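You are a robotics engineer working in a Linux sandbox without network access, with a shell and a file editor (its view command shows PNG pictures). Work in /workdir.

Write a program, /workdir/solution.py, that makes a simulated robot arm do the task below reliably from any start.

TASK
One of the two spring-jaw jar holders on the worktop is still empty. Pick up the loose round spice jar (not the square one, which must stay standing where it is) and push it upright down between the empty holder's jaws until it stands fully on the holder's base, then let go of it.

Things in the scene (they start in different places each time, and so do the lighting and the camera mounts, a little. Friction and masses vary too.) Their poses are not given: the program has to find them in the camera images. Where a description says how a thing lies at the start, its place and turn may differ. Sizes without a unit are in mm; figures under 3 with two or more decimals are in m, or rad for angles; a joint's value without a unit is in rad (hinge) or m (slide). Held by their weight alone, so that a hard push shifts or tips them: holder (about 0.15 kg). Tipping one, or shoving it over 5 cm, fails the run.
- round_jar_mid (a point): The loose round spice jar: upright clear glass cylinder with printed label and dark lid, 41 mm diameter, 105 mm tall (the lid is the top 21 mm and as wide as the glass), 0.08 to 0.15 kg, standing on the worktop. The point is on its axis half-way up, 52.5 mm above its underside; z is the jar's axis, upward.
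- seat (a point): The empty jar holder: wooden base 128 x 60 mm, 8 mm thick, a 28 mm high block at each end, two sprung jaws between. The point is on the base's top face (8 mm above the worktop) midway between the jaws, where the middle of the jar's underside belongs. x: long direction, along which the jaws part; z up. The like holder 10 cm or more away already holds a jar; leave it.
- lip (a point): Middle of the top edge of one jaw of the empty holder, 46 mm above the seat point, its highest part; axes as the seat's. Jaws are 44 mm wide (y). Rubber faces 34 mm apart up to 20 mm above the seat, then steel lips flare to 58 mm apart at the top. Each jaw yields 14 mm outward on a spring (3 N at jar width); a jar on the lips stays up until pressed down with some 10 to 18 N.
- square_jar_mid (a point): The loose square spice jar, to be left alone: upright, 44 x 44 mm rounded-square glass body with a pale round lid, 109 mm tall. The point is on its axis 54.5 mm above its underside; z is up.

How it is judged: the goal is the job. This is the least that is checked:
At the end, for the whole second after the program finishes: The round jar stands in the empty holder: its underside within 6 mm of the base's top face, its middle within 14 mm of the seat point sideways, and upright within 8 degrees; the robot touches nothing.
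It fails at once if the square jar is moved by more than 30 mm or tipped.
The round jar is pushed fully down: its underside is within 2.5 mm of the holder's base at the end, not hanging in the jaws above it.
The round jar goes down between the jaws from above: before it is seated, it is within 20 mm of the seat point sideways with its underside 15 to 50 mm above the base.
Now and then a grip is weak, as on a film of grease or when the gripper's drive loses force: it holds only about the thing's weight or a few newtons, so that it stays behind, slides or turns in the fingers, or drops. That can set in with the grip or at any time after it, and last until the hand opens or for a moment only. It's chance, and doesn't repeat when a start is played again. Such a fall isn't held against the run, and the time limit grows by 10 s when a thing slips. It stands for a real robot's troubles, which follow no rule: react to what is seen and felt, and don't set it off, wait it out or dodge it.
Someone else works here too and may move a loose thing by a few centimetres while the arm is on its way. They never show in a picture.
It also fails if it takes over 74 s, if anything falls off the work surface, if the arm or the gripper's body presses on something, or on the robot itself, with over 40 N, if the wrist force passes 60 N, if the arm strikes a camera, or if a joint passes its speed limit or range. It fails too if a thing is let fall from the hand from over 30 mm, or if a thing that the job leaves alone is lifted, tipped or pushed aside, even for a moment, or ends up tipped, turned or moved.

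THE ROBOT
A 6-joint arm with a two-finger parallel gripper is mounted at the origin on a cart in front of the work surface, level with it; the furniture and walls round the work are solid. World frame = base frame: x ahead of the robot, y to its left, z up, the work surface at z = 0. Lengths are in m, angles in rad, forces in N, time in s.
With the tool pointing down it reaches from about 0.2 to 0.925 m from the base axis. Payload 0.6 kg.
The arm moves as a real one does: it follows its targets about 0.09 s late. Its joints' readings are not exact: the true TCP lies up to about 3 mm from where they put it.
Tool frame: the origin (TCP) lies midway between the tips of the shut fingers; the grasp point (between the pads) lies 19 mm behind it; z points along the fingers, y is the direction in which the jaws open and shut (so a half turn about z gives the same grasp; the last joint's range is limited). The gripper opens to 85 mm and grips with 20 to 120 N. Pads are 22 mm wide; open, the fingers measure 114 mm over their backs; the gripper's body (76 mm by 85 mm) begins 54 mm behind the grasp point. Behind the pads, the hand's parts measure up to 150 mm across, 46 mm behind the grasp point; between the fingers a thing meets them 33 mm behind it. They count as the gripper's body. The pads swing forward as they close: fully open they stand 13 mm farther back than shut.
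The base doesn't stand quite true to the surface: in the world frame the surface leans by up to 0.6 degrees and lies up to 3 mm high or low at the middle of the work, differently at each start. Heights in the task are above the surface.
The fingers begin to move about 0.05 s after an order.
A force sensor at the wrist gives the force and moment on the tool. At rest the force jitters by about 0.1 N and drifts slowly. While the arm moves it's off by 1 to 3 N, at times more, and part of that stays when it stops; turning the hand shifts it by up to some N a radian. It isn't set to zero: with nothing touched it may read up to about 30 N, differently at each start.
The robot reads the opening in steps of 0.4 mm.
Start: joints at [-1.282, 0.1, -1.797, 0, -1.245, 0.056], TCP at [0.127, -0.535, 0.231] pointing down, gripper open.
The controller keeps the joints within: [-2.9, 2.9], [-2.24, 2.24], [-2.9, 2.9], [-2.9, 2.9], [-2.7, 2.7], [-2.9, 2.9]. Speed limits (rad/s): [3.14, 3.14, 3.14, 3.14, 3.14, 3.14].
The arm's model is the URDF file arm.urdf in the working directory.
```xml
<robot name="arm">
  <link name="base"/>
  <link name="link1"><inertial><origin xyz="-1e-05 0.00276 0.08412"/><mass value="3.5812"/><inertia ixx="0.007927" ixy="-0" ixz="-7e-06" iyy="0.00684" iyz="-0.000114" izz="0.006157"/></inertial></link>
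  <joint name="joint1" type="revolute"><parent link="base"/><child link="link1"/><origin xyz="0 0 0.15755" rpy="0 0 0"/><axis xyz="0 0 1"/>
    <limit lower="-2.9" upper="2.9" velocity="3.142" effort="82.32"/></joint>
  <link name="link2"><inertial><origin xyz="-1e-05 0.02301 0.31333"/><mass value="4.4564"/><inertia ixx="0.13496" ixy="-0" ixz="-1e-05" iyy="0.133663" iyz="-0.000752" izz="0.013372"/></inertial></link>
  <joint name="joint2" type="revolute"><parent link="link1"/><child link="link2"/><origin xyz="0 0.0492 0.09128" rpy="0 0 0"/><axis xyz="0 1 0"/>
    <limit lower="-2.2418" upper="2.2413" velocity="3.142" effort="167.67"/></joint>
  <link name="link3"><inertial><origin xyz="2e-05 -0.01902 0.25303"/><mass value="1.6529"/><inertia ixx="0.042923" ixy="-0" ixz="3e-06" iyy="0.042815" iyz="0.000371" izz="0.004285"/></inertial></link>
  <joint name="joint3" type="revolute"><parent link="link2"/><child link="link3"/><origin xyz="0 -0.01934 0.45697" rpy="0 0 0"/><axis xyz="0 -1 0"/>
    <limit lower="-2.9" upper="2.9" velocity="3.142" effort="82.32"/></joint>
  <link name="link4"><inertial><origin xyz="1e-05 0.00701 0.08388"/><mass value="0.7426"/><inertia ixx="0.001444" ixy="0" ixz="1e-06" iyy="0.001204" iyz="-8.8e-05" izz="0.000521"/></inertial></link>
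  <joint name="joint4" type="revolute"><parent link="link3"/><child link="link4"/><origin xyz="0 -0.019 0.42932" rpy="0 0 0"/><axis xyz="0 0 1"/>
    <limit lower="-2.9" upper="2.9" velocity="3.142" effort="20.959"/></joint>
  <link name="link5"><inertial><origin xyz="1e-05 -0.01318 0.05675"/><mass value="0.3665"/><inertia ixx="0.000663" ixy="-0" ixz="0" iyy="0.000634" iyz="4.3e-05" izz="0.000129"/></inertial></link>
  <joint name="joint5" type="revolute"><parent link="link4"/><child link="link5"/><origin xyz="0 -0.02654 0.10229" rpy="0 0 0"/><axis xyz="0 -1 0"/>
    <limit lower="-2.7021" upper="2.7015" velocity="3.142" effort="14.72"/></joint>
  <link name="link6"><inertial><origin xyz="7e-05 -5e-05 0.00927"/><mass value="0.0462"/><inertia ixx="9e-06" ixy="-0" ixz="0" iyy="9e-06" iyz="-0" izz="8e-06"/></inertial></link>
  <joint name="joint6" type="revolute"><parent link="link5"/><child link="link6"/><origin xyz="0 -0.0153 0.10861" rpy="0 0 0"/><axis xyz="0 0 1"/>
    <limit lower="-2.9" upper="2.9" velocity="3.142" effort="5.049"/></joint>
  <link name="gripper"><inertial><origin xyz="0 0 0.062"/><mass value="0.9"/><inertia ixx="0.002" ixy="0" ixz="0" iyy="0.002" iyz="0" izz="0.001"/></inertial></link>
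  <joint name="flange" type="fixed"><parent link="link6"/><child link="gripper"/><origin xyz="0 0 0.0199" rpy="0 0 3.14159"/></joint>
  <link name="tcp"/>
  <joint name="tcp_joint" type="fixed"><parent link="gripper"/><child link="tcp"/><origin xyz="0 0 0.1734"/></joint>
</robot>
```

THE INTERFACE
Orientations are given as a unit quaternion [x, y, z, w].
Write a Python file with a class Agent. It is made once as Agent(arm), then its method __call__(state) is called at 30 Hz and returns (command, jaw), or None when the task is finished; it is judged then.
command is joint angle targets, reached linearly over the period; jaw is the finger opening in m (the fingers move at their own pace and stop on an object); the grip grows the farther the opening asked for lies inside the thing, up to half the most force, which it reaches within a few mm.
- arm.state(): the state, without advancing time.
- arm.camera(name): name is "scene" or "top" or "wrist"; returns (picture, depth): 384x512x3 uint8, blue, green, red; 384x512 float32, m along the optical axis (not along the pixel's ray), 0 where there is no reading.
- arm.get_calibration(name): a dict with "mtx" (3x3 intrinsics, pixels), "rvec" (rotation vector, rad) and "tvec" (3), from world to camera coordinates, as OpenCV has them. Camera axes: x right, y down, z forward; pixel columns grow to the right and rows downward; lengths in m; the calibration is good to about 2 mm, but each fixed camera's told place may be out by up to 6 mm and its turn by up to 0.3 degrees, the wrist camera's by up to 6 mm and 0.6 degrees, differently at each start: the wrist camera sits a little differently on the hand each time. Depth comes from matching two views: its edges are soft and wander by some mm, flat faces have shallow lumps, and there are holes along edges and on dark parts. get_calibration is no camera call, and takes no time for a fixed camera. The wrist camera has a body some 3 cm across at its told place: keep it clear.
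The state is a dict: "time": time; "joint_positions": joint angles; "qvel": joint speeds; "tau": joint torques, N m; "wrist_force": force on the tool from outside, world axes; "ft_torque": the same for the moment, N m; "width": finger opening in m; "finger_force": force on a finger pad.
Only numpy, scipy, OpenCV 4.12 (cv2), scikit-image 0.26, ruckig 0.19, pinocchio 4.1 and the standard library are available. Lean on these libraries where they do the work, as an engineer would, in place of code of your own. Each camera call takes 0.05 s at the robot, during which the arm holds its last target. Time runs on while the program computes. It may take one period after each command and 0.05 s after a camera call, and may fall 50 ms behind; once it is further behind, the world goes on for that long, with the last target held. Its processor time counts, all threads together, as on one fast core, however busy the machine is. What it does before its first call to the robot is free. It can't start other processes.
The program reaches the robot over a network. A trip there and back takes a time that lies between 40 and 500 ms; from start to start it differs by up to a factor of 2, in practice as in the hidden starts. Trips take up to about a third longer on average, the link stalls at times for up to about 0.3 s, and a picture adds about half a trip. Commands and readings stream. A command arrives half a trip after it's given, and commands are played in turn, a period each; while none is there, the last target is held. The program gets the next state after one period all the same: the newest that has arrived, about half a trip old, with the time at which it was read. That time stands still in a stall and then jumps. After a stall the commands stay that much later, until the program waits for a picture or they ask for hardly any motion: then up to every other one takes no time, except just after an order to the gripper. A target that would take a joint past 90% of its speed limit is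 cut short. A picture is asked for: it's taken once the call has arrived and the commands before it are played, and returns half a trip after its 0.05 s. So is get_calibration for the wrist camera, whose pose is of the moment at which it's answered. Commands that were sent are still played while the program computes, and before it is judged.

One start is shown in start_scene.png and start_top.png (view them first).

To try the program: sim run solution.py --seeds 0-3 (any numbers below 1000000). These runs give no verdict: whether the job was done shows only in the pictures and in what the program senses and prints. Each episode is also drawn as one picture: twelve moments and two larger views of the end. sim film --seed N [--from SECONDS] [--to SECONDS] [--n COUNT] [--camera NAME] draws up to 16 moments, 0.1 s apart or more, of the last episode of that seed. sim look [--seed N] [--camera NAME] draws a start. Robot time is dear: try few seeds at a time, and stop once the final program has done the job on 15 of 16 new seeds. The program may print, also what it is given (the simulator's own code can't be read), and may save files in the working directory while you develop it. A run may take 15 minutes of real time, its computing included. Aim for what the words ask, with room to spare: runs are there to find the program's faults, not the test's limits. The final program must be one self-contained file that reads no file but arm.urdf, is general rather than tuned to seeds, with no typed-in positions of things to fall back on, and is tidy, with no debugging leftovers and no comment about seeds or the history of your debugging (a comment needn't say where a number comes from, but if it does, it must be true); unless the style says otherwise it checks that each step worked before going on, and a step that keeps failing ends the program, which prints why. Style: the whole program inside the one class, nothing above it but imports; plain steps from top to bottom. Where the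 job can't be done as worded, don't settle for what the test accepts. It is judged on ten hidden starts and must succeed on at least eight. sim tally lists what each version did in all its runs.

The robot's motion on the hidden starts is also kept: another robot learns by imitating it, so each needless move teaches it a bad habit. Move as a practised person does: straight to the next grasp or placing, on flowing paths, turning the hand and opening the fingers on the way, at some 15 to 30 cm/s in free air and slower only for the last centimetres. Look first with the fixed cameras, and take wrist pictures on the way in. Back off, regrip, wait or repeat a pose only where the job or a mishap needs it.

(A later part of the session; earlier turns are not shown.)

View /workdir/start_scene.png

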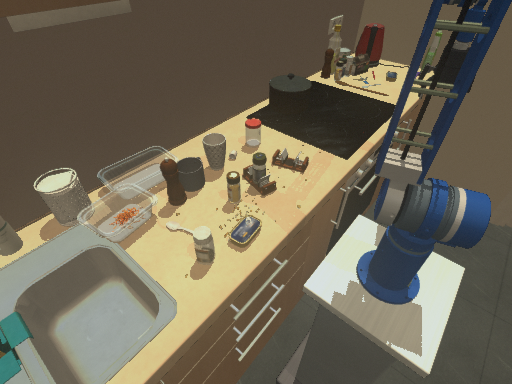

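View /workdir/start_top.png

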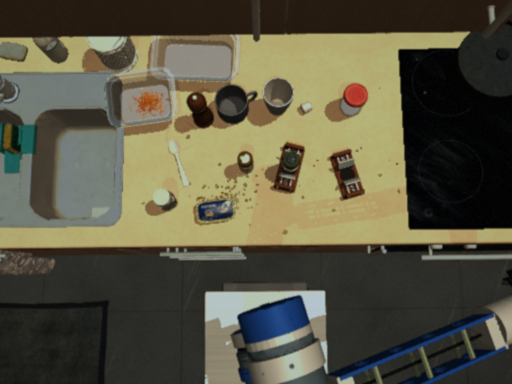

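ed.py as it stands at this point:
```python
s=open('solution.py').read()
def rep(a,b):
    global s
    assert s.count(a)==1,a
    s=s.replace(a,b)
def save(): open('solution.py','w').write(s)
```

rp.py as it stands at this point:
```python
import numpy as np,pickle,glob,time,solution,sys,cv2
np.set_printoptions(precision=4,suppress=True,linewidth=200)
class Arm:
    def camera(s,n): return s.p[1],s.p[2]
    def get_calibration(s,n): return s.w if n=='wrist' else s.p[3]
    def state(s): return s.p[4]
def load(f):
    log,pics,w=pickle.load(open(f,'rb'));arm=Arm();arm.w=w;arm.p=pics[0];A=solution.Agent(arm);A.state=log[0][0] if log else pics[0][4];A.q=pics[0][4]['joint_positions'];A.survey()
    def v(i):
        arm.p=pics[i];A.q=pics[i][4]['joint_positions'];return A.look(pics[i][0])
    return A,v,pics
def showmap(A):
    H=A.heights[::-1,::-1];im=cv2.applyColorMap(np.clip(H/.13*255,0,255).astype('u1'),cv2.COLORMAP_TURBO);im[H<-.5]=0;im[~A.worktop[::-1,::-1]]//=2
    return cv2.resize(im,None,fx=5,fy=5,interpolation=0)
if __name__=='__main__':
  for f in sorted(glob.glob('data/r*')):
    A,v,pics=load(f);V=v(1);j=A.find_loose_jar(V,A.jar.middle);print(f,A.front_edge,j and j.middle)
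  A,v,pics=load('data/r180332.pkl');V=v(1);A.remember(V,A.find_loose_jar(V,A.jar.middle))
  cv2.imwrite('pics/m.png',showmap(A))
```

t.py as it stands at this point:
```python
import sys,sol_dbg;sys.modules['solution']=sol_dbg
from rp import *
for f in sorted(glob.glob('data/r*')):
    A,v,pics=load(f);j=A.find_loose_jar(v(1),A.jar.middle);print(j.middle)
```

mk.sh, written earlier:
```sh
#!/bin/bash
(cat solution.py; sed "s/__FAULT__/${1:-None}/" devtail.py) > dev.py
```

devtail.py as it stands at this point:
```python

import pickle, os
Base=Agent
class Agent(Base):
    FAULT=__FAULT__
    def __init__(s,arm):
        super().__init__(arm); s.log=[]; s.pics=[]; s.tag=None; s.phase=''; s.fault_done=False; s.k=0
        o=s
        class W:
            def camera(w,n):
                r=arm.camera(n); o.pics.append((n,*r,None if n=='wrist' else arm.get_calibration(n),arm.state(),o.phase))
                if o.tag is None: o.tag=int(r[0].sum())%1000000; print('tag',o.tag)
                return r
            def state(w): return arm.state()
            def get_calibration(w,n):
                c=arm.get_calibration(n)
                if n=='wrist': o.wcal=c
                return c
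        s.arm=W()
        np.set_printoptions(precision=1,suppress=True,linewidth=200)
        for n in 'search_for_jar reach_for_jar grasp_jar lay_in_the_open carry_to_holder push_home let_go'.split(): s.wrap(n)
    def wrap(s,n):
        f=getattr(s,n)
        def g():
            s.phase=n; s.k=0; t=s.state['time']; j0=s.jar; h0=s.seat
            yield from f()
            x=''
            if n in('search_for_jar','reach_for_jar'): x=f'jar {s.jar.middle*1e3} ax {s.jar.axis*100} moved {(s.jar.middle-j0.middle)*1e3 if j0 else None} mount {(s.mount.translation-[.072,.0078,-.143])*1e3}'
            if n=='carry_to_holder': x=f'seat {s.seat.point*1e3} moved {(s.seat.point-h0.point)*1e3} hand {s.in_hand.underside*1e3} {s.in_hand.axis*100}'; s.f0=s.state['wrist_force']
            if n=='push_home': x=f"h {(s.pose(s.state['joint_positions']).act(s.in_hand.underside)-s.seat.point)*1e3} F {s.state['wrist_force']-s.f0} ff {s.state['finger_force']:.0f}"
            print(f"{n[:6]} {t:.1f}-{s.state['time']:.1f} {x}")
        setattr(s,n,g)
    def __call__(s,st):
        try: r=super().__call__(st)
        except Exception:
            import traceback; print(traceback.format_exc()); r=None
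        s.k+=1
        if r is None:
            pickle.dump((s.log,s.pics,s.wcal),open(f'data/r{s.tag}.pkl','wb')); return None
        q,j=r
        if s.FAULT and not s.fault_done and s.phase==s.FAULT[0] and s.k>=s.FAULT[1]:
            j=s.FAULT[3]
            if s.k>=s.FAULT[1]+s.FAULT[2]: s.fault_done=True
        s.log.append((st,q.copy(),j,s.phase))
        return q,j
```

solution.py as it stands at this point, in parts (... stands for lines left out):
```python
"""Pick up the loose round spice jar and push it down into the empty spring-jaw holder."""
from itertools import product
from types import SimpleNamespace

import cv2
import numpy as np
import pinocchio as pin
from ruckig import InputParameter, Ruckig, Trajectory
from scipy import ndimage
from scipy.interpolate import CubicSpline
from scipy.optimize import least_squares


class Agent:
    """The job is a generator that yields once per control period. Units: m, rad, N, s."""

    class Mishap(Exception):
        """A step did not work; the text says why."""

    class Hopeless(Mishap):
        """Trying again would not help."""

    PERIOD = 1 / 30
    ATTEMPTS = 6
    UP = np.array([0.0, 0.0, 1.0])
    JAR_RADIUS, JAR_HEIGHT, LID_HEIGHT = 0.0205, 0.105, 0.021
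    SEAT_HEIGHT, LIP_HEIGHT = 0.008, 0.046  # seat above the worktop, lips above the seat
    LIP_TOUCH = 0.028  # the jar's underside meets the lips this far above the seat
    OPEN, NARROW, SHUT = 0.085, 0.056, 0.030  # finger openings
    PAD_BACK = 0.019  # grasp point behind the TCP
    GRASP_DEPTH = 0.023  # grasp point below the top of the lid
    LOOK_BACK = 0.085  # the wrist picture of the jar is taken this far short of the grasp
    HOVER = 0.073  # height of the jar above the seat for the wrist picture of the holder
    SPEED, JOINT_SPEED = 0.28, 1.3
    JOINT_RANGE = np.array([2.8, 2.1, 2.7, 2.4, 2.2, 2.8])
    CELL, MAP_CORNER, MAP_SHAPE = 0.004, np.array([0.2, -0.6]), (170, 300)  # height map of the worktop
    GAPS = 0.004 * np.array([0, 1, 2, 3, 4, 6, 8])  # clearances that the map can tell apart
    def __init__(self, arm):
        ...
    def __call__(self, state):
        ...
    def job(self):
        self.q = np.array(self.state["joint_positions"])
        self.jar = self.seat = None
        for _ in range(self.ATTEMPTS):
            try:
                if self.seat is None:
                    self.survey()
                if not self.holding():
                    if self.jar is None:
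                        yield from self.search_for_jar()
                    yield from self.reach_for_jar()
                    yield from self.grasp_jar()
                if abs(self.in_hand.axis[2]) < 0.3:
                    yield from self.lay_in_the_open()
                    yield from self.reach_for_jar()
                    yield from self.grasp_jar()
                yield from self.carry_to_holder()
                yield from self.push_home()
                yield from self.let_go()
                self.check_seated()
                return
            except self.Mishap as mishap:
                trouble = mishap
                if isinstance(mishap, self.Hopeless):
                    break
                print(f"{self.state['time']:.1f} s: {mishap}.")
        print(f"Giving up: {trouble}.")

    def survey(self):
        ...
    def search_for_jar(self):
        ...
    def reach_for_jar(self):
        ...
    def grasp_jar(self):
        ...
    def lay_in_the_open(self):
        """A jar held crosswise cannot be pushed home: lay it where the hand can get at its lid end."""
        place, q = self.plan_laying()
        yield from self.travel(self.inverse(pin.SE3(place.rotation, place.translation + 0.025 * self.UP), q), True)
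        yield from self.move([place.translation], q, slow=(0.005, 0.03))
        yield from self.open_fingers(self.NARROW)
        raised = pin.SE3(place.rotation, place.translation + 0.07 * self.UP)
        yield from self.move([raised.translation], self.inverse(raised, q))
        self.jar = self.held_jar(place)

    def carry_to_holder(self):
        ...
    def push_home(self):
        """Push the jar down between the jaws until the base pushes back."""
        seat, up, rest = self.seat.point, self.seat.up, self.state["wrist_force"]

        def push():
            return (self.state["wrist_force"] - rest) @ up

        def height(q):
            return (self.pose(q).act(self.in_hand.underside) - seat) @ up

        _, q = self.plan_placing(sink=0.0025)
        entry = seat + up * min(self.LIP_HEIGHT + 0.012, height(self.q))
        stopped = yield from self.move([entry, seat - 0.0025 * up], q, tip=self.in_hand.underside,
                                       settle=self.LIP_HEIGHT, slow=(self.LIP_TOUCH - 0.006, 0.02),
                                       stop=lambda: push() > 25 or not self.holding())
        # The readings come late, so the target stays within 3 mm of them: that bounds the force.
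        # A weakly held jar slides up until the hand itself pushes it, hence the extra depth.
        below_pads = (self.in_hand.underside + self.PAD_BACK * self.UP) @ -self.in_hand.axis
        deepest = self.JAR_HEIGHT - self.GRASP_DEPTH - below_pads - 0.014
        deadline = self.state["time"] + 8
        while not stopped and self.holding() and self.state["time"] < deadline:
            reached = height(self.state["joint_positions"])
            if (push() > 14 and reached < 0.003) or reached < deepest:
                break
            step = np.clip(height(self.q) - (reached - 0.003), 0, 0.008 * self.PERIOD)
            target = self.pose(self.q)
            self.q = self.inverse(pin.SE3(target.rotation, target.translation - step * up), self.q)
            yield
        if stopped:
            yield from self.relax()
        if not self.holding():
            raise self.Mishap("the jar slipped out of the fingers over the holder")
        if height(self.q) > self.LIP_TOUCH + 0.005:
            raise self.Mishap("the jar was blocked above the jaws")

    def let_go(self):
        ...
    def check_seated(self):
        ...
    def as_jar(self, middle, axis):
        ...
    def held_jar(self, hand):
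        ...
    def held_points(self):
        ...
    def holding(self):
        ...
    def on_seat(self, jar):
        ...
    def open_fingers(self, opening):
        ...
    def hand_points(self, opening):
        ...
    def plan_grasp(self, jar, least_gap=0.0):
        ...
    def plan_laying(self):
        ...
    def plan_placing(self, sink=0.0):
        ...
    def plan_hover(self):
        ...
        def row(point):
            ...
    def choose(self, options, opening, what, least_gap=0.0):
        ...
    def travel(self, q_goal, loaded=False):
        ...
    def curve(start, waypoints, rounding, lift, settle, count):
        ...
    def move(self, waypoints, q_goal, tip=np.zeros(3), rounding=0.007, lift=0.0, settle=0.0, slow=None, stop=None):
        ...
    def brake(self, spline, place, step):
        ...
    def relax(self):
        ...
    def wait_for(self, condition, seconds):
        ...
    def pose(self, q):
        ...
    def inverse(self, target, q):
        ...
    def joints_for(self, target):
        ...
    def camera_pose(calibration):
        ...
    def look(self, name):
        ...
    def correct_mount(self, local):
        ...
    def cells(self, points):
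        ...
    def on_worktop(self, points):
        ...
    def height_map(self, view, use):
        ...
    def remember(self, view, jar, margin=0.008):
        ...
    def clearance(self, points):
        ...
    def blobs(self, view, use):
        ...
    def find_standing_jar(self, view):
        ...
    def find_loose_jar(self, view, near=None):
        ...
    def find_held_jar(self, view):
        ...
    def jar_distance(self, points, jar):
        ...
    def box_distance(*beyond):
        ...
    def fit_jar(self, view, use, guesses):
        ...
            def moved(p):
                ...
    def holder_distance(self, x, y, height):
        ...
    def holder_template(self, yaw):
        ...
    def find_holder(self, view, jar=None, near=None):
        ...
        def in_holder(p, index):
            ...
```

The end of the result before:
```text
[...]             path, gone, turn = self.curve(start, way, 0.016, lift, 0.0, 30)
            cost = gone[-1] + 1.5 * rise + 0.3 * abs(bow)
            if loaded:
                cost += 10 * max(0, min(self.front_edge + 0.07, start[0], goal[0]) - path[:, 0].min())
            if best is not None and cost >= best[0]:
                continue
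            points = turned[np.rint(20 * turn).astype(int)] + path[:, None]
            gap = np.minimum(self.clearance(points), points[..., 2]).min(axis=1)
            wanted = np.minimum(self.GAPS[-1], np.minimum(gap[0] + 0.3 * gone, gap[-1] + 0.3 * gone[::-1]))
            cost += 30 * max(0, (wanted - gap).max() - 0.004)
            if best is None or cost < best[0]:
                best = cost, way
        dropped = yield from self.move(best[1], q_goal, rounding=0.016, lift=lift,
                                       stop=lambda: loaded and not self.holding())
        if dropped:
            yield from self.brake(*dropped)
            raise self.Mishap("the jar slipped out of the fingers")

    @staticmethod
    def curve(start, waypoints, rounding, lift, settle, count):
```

```bash
cd /workdir; python3 - <<'E'
from ed import *
rep('''"""Pick up the loose round spice jar and push it down into the empty spring-jaw holder."""
''','')
rep('''    """The job is a generator that yields once per control period. Units: m, rad, N, s."""
''','''    """Picks up the loose round spice jar and pushes it down into the empty spring-jaw holder.

    job() lists the steps; it is a generator that yields once per control period. Units: m, rad, N, s.
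    """
''')
rep('''        entry = seat + up * min(self.LIP_HEIGHT + 0.012, height(self.q))
''','''        between_lips = self.on_seat(self.held_jar(self.pose(self.q)))
        entry = seat + up * (height(self.q) if between_lips else self.LIP_HEIGHT + 0.012)
''')
rep('''                if abs(self.in_hand.axis[2]) < 0.3:
''','''                if abs(self.in_hand.axis[2]) < 0.3:  # a fallen jar that could only be taken crosswise
''')
rep("0.025 * self.UP), q), True)","0.025 * self.UP), q),\n                               loaded=True)")
save()
s=open('devtail.py').read()
s=s.replace("        try: r=super","        if s.FAULT and s.FAULT[0]=='force' and not s.fault_done and s.phase=='push_home' and (s.pose(s.q).act(s.in_hand.underside)-s.seat.point)[2]<s.FAULT[1]:\n            st=dict(st,wrist_force=st['wrist_force']+[0,0,30]); s.fault_done=True\n        try: r=super")
open('devtail.py','w').write(s)
E
./mk.sh "('force',0.004)" && sim run dev.py --seeds 22-23
```

```text
seed 22: ran (22.38 s, 0.1 s of it while the program computed)
  peaks (forces smoothed over 0.04 s; joint_speed as a share of its limit): {'wrist_N': 19.45, 'joint_speed': 0.25}
  printed:
    tag 213816
    reach_ 0.6-5.4 jar [382.6 250.1  51.3] ax [  0.5   0.6 100. ] moved [ 2.9  4.3 -1.2] mount [ 2.3  0.5 -1.7]
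    grasp_ 5.4-7.4 
    carry_ 7.4-10.8 seat [ 413.  -245.5    8.1] moved [ 2.3  2.5 -3.9] hand [ 0.5  0.3 63. ] [  -1.1   -0.4 -100. ]
    push_h 10.8-12.8 h [0.2 0.  9.6] F [-0.5  0.   3.5] ff 62
    let_go 12.8-14.2 
    14.6 s: the jar is not seated: 2.8 mm above the base, 0.5 mm off centre, leaning 0.3 degrees.
    reach_ 14.6-15.5 jar [ 410.8 -244.    63.4] ax [  0.5   0.8 100. ] moved [0.2 0.1 0. ] mount [ 2.3  0.5 -1.7]
    grasp_ 15.5-17.6 
    carry_ 17.6-18.1 seat [ 410.7 -243.5    8.2] moved [0.4 0.3 0.2] hand [-0.7  0.4 63.3] [   0.7   -0.5 -100. ]
    push_h 18.1-19.1 h [ 0.8 -0.9  0.4] F [-3.2  3.5 17.4] ff 66
    let_go 19.1-20.4 
    Done: the jar is in the holder, 0.4 mm above the base, 1.1 mm off centre, leaning 0.4 degrees.
seed 23: ran (28.9 s, 0.11 s of it while the program computed)
  peaks (forces smoothed over 0.04 s; joint_speed as a share of its limit): {'wrist_N': 20.2, 'joint_speed': 0.26}; upsets: ['round_jar was moved 27 mm at 3.6 s']
  printed:
    tag 994587
    reach_ 0.7-5.0 jar [433.3  99.6  56. ] ax [ -0.2  -0.1 100. ] moved [22.  21.3  3.5] mount [1.3 0.6 5.2]
    grasp_ 5.0-7.3 
    8.5 s: the jar slipped out of the fingers.
    search 8.5-9.8 jar [429.2  98.6  53.4] ax [ -0.7   0.2 100. ] moved None mount [1.3 0.6 5.2]
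    reach_ 9.8-11.5 jar [431.3  99.2  55.9] ax [ -0.2  -0.1 100. ] moved [2.2 0.6 2.5] mount [1.3 0.6 5.2]
    grasp_ 11.5-13.7 
    carry_ 13.7-16.8 seat [ 441.9 -263.5   13.3] moved [ 0.8  5.3 -1.7] hand [ 0.6  0.2 63.2] [  -0.9   -0.2 -100. ]
    push_h 16.8-18.7 h [ 0.2 -0.1 11.5] F [-0.5 -0.2  4.3] ff 61
    let_go 18.7-20.2 
    20.8 s: the jar is not seated: 2.7 mm above the base, 0.5 mm off centre, leaning 0.3 degrees.
    reach_ 20.8-21.8 jar [ 438.8 -261.1   68.6] ax [ -0.3  -0.  100. ] moved [0.8 0.3 0.2] mount [1.3 0.6 5.2]
    grasp_ 21.8-23.8 
    carry_ 23.8-24.4 seat [ 438.8 -261.7   13.3] moved [ 0.6 -0.2  0.1] hand [ 0.4  0.1 63.6] [   0.5   -0.1 -100. ]
    push_h 24.4-25.4 h [ 0.6 -0.3  0.3] F [-2.4  2.6 14.3] ff 66
    let_go 25.4-26.9 
    Done: the jar is in the holder, 0.4 mm above the base, 0.4 mm off centre, leaning 0.2 degrees.
seed 22 drawn, picture: /workdir/pics/film_38_22.png
seed 23 drawn, picture: /workdir/pics/film_38_23.png
2 run
```

```bash
cd /workdir; sim run solution.py --seeds 100-107
```

```text
seed 100: ran (14.81 s, 0.09 s of it while the program computed)
  peaks (forces smoothed over 0.04 s; joint_speed as a share of its limit): {'wrist_N': 24.15, 'joint_speed': 0.23}
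  printed:
    Done: the jar is in the holder, 0.5 mm above the base, 0.0 mm off centre, leaning 0.1 degrees.
seed 101: ran (18.36 s, 0.1 s of it while the program computed)
  peaks (forces smoothed over 0.04 s; joint_speed as a share of its limit): {'wrist_N': 25.5, 'joint_speed': 0.26}
  printed:
    Done: the jar is in the holder, 0.5 mm above the base, 0.6 mm off centre, leaning 0.1 degrees.
seed 102: ran (17.56 s, 0.09 s of it while the program computed)
  peaks (forces smoothed over 0.04 s; joint_speed as a share of its limit): {'wrist_N': 25.28, 'joint_speed': 0.23}; upsets: ['round_jar was moved 26 mm at 4.2 s']
  printed:
    Done: the jar is in the holder, 0.3 mm above the base, 1.2 mm off centre, leaning 0.2 degrees.
seed 103: ran (16.12 s, 0.1 s of it while the program computed)
  peaks (forces smoothed over 0.04 s; joint_speed as a share of its limit): {'wrist_N': 17.79, 'joint_speed': 0.25}; upsets: ['round_jar was moved 18 mm at 4.0 s']
  printed:
    Done: the jar is in the holder, 0.3 mm above the base, 0.6 mm off centre, leaning 0.2 degrees.
seed 104: ran (15.82 s, 0.11 s of it while the program computed)
  peaks (forces smoothed over 0.04 s; joint_speed as a share of its limit): {'wrist_N': 24.62, 'joint_speed': 0.22}
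  printed:
    Done: the jar is in the holder, 0.2 mm above the base, 0.4 mm off centre, leaning 0.3 degrees.
seed 105: ran (17.16 s, 0.08 s of it while the program computed)
  peaks (forces smoothed over 0.04 s; joint_speed as a share of its limit): {'wrist_N': 22.13, 'joint_speed': 0.24}; upsets: ['round_jar was moved 29 mm at 4.3 s']
  printed:
    Done: the jar is in the holder, 0.4 mm above the base, 0.9 mm off centre, leaning 0.2 degrees.
seed 106: ran (18.28 s, 0.09 s of it while the program computed)
  peaks (forces smoothed over 0.04 s; joint_speed as a share of its limit): {'wrist_N': 21.81, 'joint_speed': 0.23}
  printed:
    Done: the jar is in the holder, 0.5 mm above the base, 0.8 mm off centre, leaning 0.2 degrees.
seed 107: ran (16.35 s, 0.09 s of it while the program computed)
  peaks (forces smoothed over 0.04 s; joint_speed as a share of its limit): {'wrist_N': 21.27, 'joint_speed': 0.25}
  printed:
    Done: the jar is in the holder, 0.1 mm above the base, 0.4 mm off centre, leaning 0.5 degrees.
seed 100 drawn, picture: /workdir/pics/film_46_100.png
seed 101 drawn, picture: /workdir/pics/film_46_101.png
seed 102 drawn, picture: /workdir/pics/film_46_102.png
seed 103 drawn, picture: /workdir/pics/film_46_103.png
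seed 104 drawn, picture: /workdir/pics/film_46_104.png
seed 105 drawn, picture: /workdir/pics/film_46_105.png
seed 106 drawn, picture: /workdir/pics/film_46_106.png
seed 107 drawn, picture: /workdir/pics/film_46_107.png
8 run
```

```bash
cd /workdir; sim run solution.py --seeds 108-115; python3 -c "
import cv2,numpy as np,glob
a=[]
for s in range(100,116):
    im=cv2.imread(glob.glob('pics/film_*_%d.png'%s)[0])[675:];a.append(np.hstack([cv2.resize(im[100:350,130:450],(256,200)),cv2.resize(im[90:310,720:1072],(320,200))]))
cv2.imwrite('pics/m.png',np.vstack([np.hstack(a[i:i+3]+[a[0]*0]*(3-len(a[i:i+3]))) for i in range(0,16,3)]))"
```

View /workdir/pics/m.png

View /workdir/pics/film_46_101.png

```text
seed 108: ran (14.86 s, 0.1 s of it while the program computed)
  peaks (forces smoothed over 0.04 s; joint_speed as a share of its limit): {'wrist_N': 20.24, 'joint_speed': 0.24}; upsets: ['round_jar was moved 27 mm at 3.6 s']
  printed:
    Done: the jar is in the holder, 0.2 mm above the base, 0.6 mm off centre, leaning 0.1 degrees.
seed 109: ran (16.57 s, 0.12 s of it while the program computed)
  peaks (forces smoothed over 0.04 s; joint_speed as a share of its limit): {'wrist_N': 22.06, 'joint_speed': 0.26}
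  printed:
    Done: the jar is in the holder, 0.1 mm above the base, 0.5 mm off centre, leaning 0.3 degrees.
seed 110: ran (17.3 s, 0.09 s of it while the program computed)
  peaks (forces smoothed over 0.04 s; joint_speed as a share of its limit): {'wrist_N': 21.62, 'joint_speed': 0.28}
  printed:
    Done: the jar is in the holder, 0.6 mm above the base, 1.0 mm off centre, leaning 0.4 degrees.
seed 111: ran (16.91 s, 0.11 s of it while the program computed)
  peaks (forces smoothed over 0.04 s; joint_speed as a share of its limit): {'wrist_N': 21.58, 'joint_speed': 0.26}
  printed:
    Done: the jar is in the holder, 0.8 mm above the base, 1.2 mm off centre, leaning 0.6 degrees.
seed 112: ran (15.33 s, 0.07 s of it while the program computed)
  peaks (forces smoothed over 0.04 s; joint_speed as a share of its limit): {'wrist_N': 23.01, 'joint_speed': 0.22}
  printed:
    Done: the jar is in the holder, 0.2 mm above the base, 1.0 mm off centre, leaning 0.3 degrees.
seed 113: ran (16.25 s, 0.09 s of it while the program computed)
  peaks (forces smoothed over 0.04 s; joint_speed as a share of its limit): {'wrist_N': 23.45, 'joint_speed': 0.24}
  printed:
    Done: the jar is in the holder, 0.4 mm above the base, 1.3 mm off centre, leaning 0.8 degrees.
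seed 114: ran (17.07 s, 0.1 s of it while the program computed)
  peaks (forces smoothed over 0.04 s; joint_speed as a share of its limit): {'wrist_N': 24.58, 'joint_speed': 0.26}
  printed:
    Done: the jar is in the holder, 0.1 mm above the base, 1.4 mm off centre, leaning 0.6 degrees.
seed 115: ran (16.6 s, 0.11 s of it while the program computed)
  peaks (forces smoothed over 0.04 s; joint_speed as a share of its limit): {'wrist_N': 20.22, 'joint_speed': 0.26}
  printed:
    Done: the jar is in the holder, 0.4 mm above the base, 1.4 mm off centre, leaning 0.6 degrees.
seed 108 drawn, picture: /workdir/pics/film_54_108.png
seed 109 drawn, picture: /workdir/pics/film_54_109.png
seed 110 drawn, picture: /workdir/pics/film_54_110.png
seed 111 drawn, picture: /workdir/pics/film_54_111.png
seed 112 drawn, picture: /workdir/pics/film_54_112.png
seed 113 drawn, picture: /workdir/pics/film_54_113.png
seed 114 drawn, picture: /workdir/pics/film_54_114.png
seed 115 drawn, picture: /workdir/pics/film_54_115.png
8 run
```

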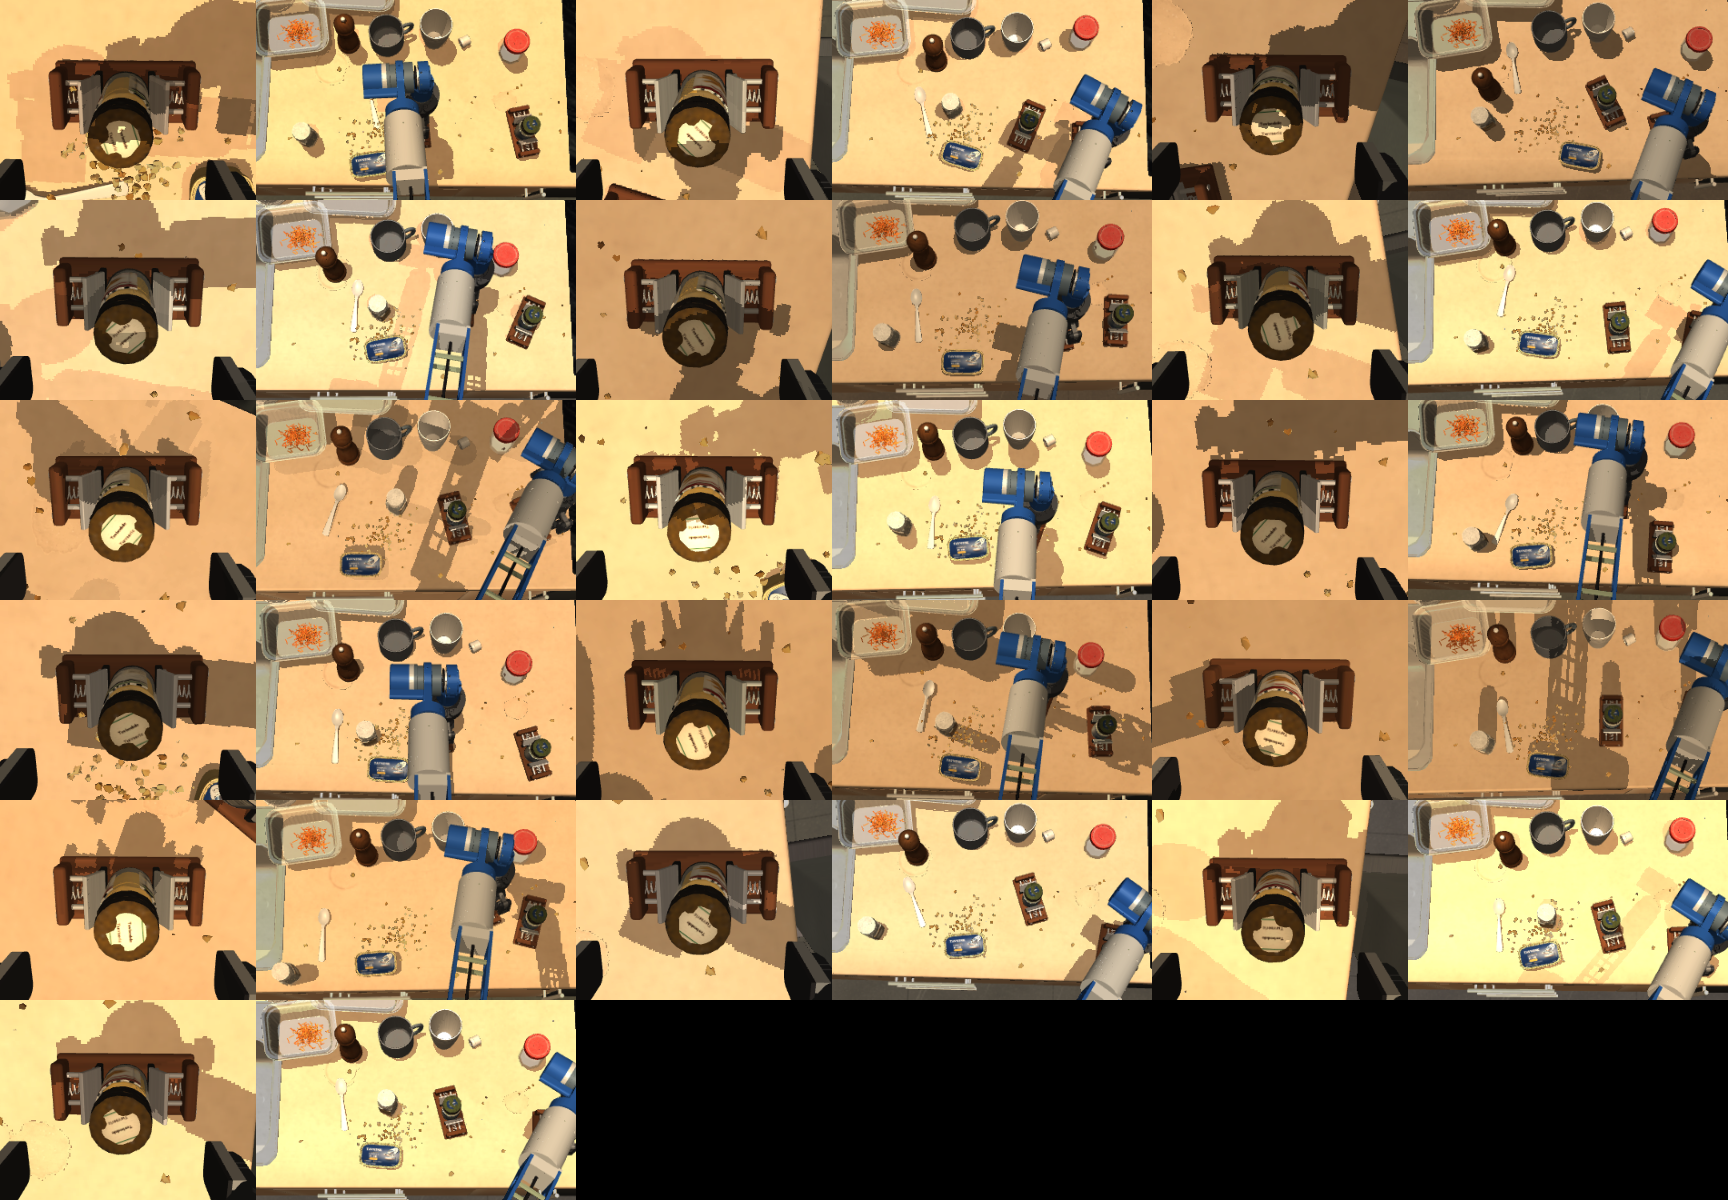

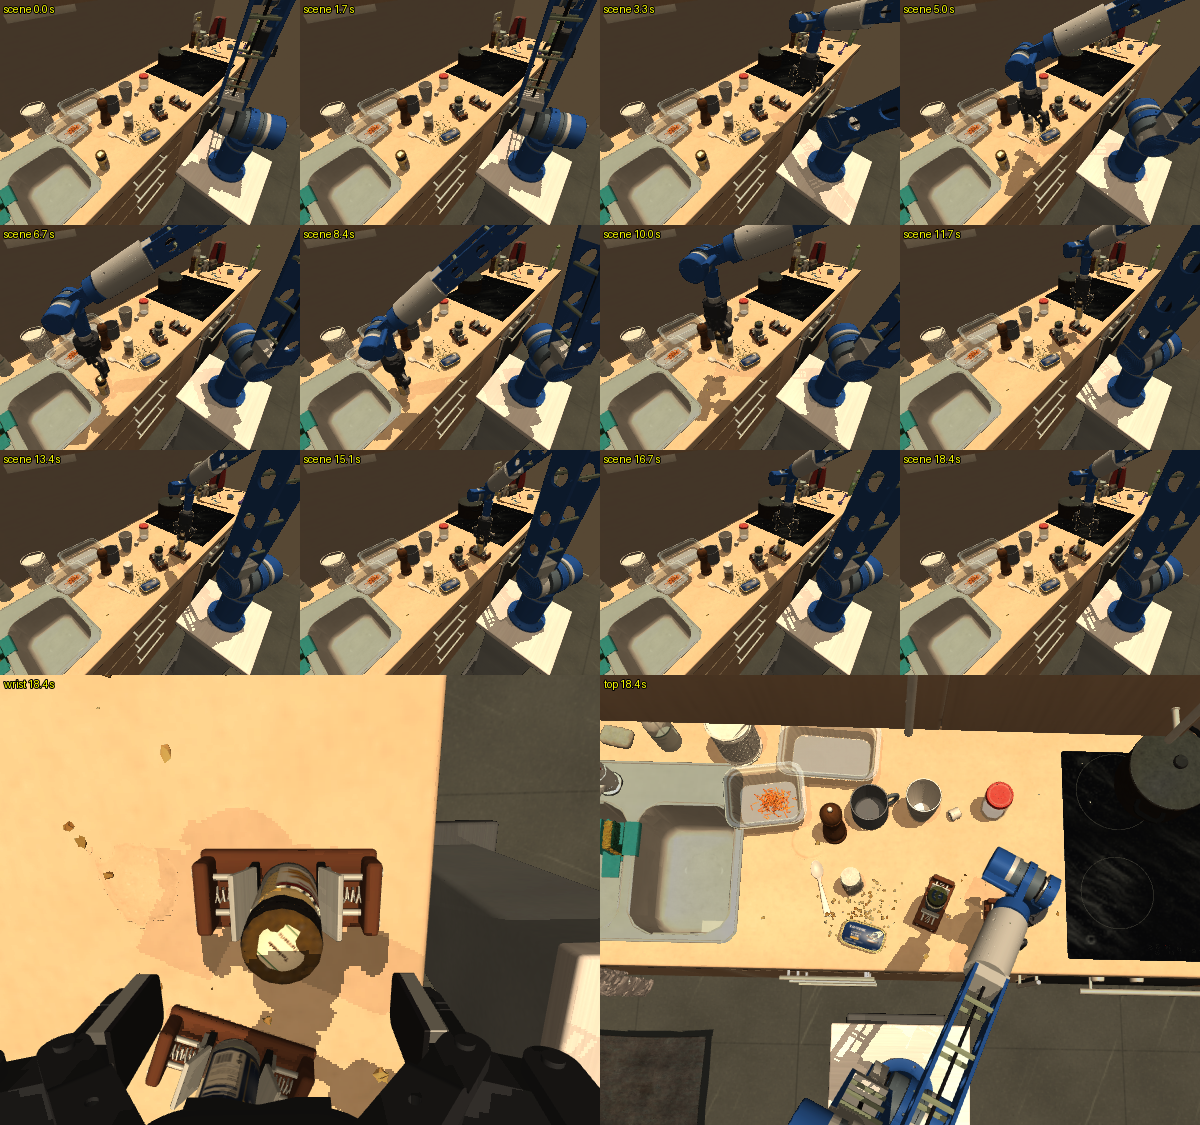

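```bash
cd /workdir; sim tally; mkdir -p dev && mv grab.py ex.py k.py t.py tr.py rp.py off.py ed.py viz.py sol_dbg.py dev.py devtail.py mk.sh data dev/; rm -rf __pycache__; grep -n -i -E "seed|debug|open\(|pickle" solution.py; wc -l solution.py; ls
```

```text
versions 1-3: 7 runs
version 4, dev.py: 8 runs, on seeds 4-11; peak wrist force 25 N, highest fall 0 mm, largest shift of a thing to be left alone 0 mm
version 5, dev.py: 3 runs, on seeds 12-14; peak wrist force 41 N, highest fall 112 mm, largest shift of a thing to be left alone 10 mm
version 6, dev.py: 4 runs, on seeds 12-15; peak wrist force 6 N, highest fall 72 mm, largest shift of a thing to be left alone 0 mm
version 7, dev.py: 4 runs, on seeds 12-15; peak wrist force 18 N, highest fall 247 mm, largest shift of a thing to be left alone 33 mm
version 8, dev.py: 3 runs, on seeds 12,14-15; peak wrist force 19 N, highest fall 244 mm, largest shift of a thing to be left alone 23 mm
version 9, dev.py: 1 runs, on seeds 12; peak wrist force 22 N, highest fall 232 mm, largest shift of a thing to be left alone 27 mm
version 10, dev.py: 1 runs, on seeds 16; peak wrist force 16 N, highest fall 0 mm, largest shift of a thing to be left alone 0 mm
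version 11, dev.py: 2 runs, on seeds 17-18; peak wrist force 28 N, highest fall 29 mm, largest shift of a thing to be left alone 0 mm
version 12, dev.py: 1 runs, on seeds 19; peak wrist force 21 N, highest fall 4 mm, largest shift of a thing to be left alone 0 mm
version 13, dev.py: 2 runs, on seeds 20-21; peak wrist force 18 N, highest fall 70 mm, largest shift of a thing to be left alone 0 mm
version 14, dev.py: 2 runs, on seeds 22-23; peak wrist force 20 N, highest fall 1 mm, largest shift of a thing to be left alone 0 mm
version 15, solution.py as it stands: 16 runs, on seeds 100-115; peak wrist force 26 N, highest fall 0 mm, largest shift of a thing to be left alone 0 mm
78:                    yield from self.lay_in_the_open()
161:    def lay_in_the_open(self):
756 solution.py
arm.urdf
dev
pics
solution.py
start_scene.png
start_top.png
```

```bash
cd /workdir/dev; cp ../solution.py ../arm.urdf .; cat > t.py <<'E'
from rp import *
f='data/r529994.pkl';A,v,pics=load(f);log=pickle.load(open(f,'rb'))[0]
print('max carry z',max(A.pose(l[1]).translation[2] for l in log if l[3]=='carry_to_holder' and l[0]['time']<11))
for i,p in enumerate(pics):
    V=v(i);out=[]
    for b in A.blobs(V,(V.height>.1)&(V.height<.115)&~V.on_hand):
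        c=V.points[b].mean(0)
        if np.hypot(c[0]-.42,c[1]-.017)<.07: out.append((c*1e3).round())
    print(p[0],p[5],round(p[4]['time'],1),out)
print([ (round(l[0]['time'],1),round(float(np.linalg.norm(l[0]['wrist_force']-log[0][0]['wrist_force'])),1)) for l in log[::25]])
E
python3 t.py; rm solution.py arm.urdf; rm -rf __pycache__
```

```text
max carry z 0.25403600002460913
top  0.9 [array([419.,  17., 107.])]
wrist reach_for_jar 5.7 []
scene search_for_jar 11.7 [array([433.,  13., 108.])]
wrist reach_for_jar 14.0 []
wrist reach_for_jar 22.3 []
wrist carry_to_holder 29.1 [array([436.,   3., 110.])]
wrist let_go 35.1 [array([437.,   4., 110.])]
[(0.0, 0.0), (1.8, 1.4), (2.6, 1.8), (3.5, 1.5), (4.3, 2.5), (5.8, 0.3), (6.7, 2.1), (7.5, 0.4), (8.3, 4.2), (9.2, 2.9), (10.0, 1.5), (10.8, 0.5), (12.3, 0.3), (13.2, 1.8), (14.6, 1.1), (15.5, 0.4), (16.3, 6.2), (17.2, 1.7), (18.0, 0.6), (18.8, 1.0), (19.7, 0.6), (20.5, 0.3), (21.3, 2.8), (22.8, 0.5), (23.6, 1.1), (24.5, 1.2), (25.3, 1.4), (26.2, 1.9), (27.0, 2.4), (27.8, 1.7), (29.3, 1.0), (30.1, 1.9), (31.0, 0.6), (31.8, 2.3), (32.6, 2.9), (33.4, 16.3), (34.3, 1.3)]
```

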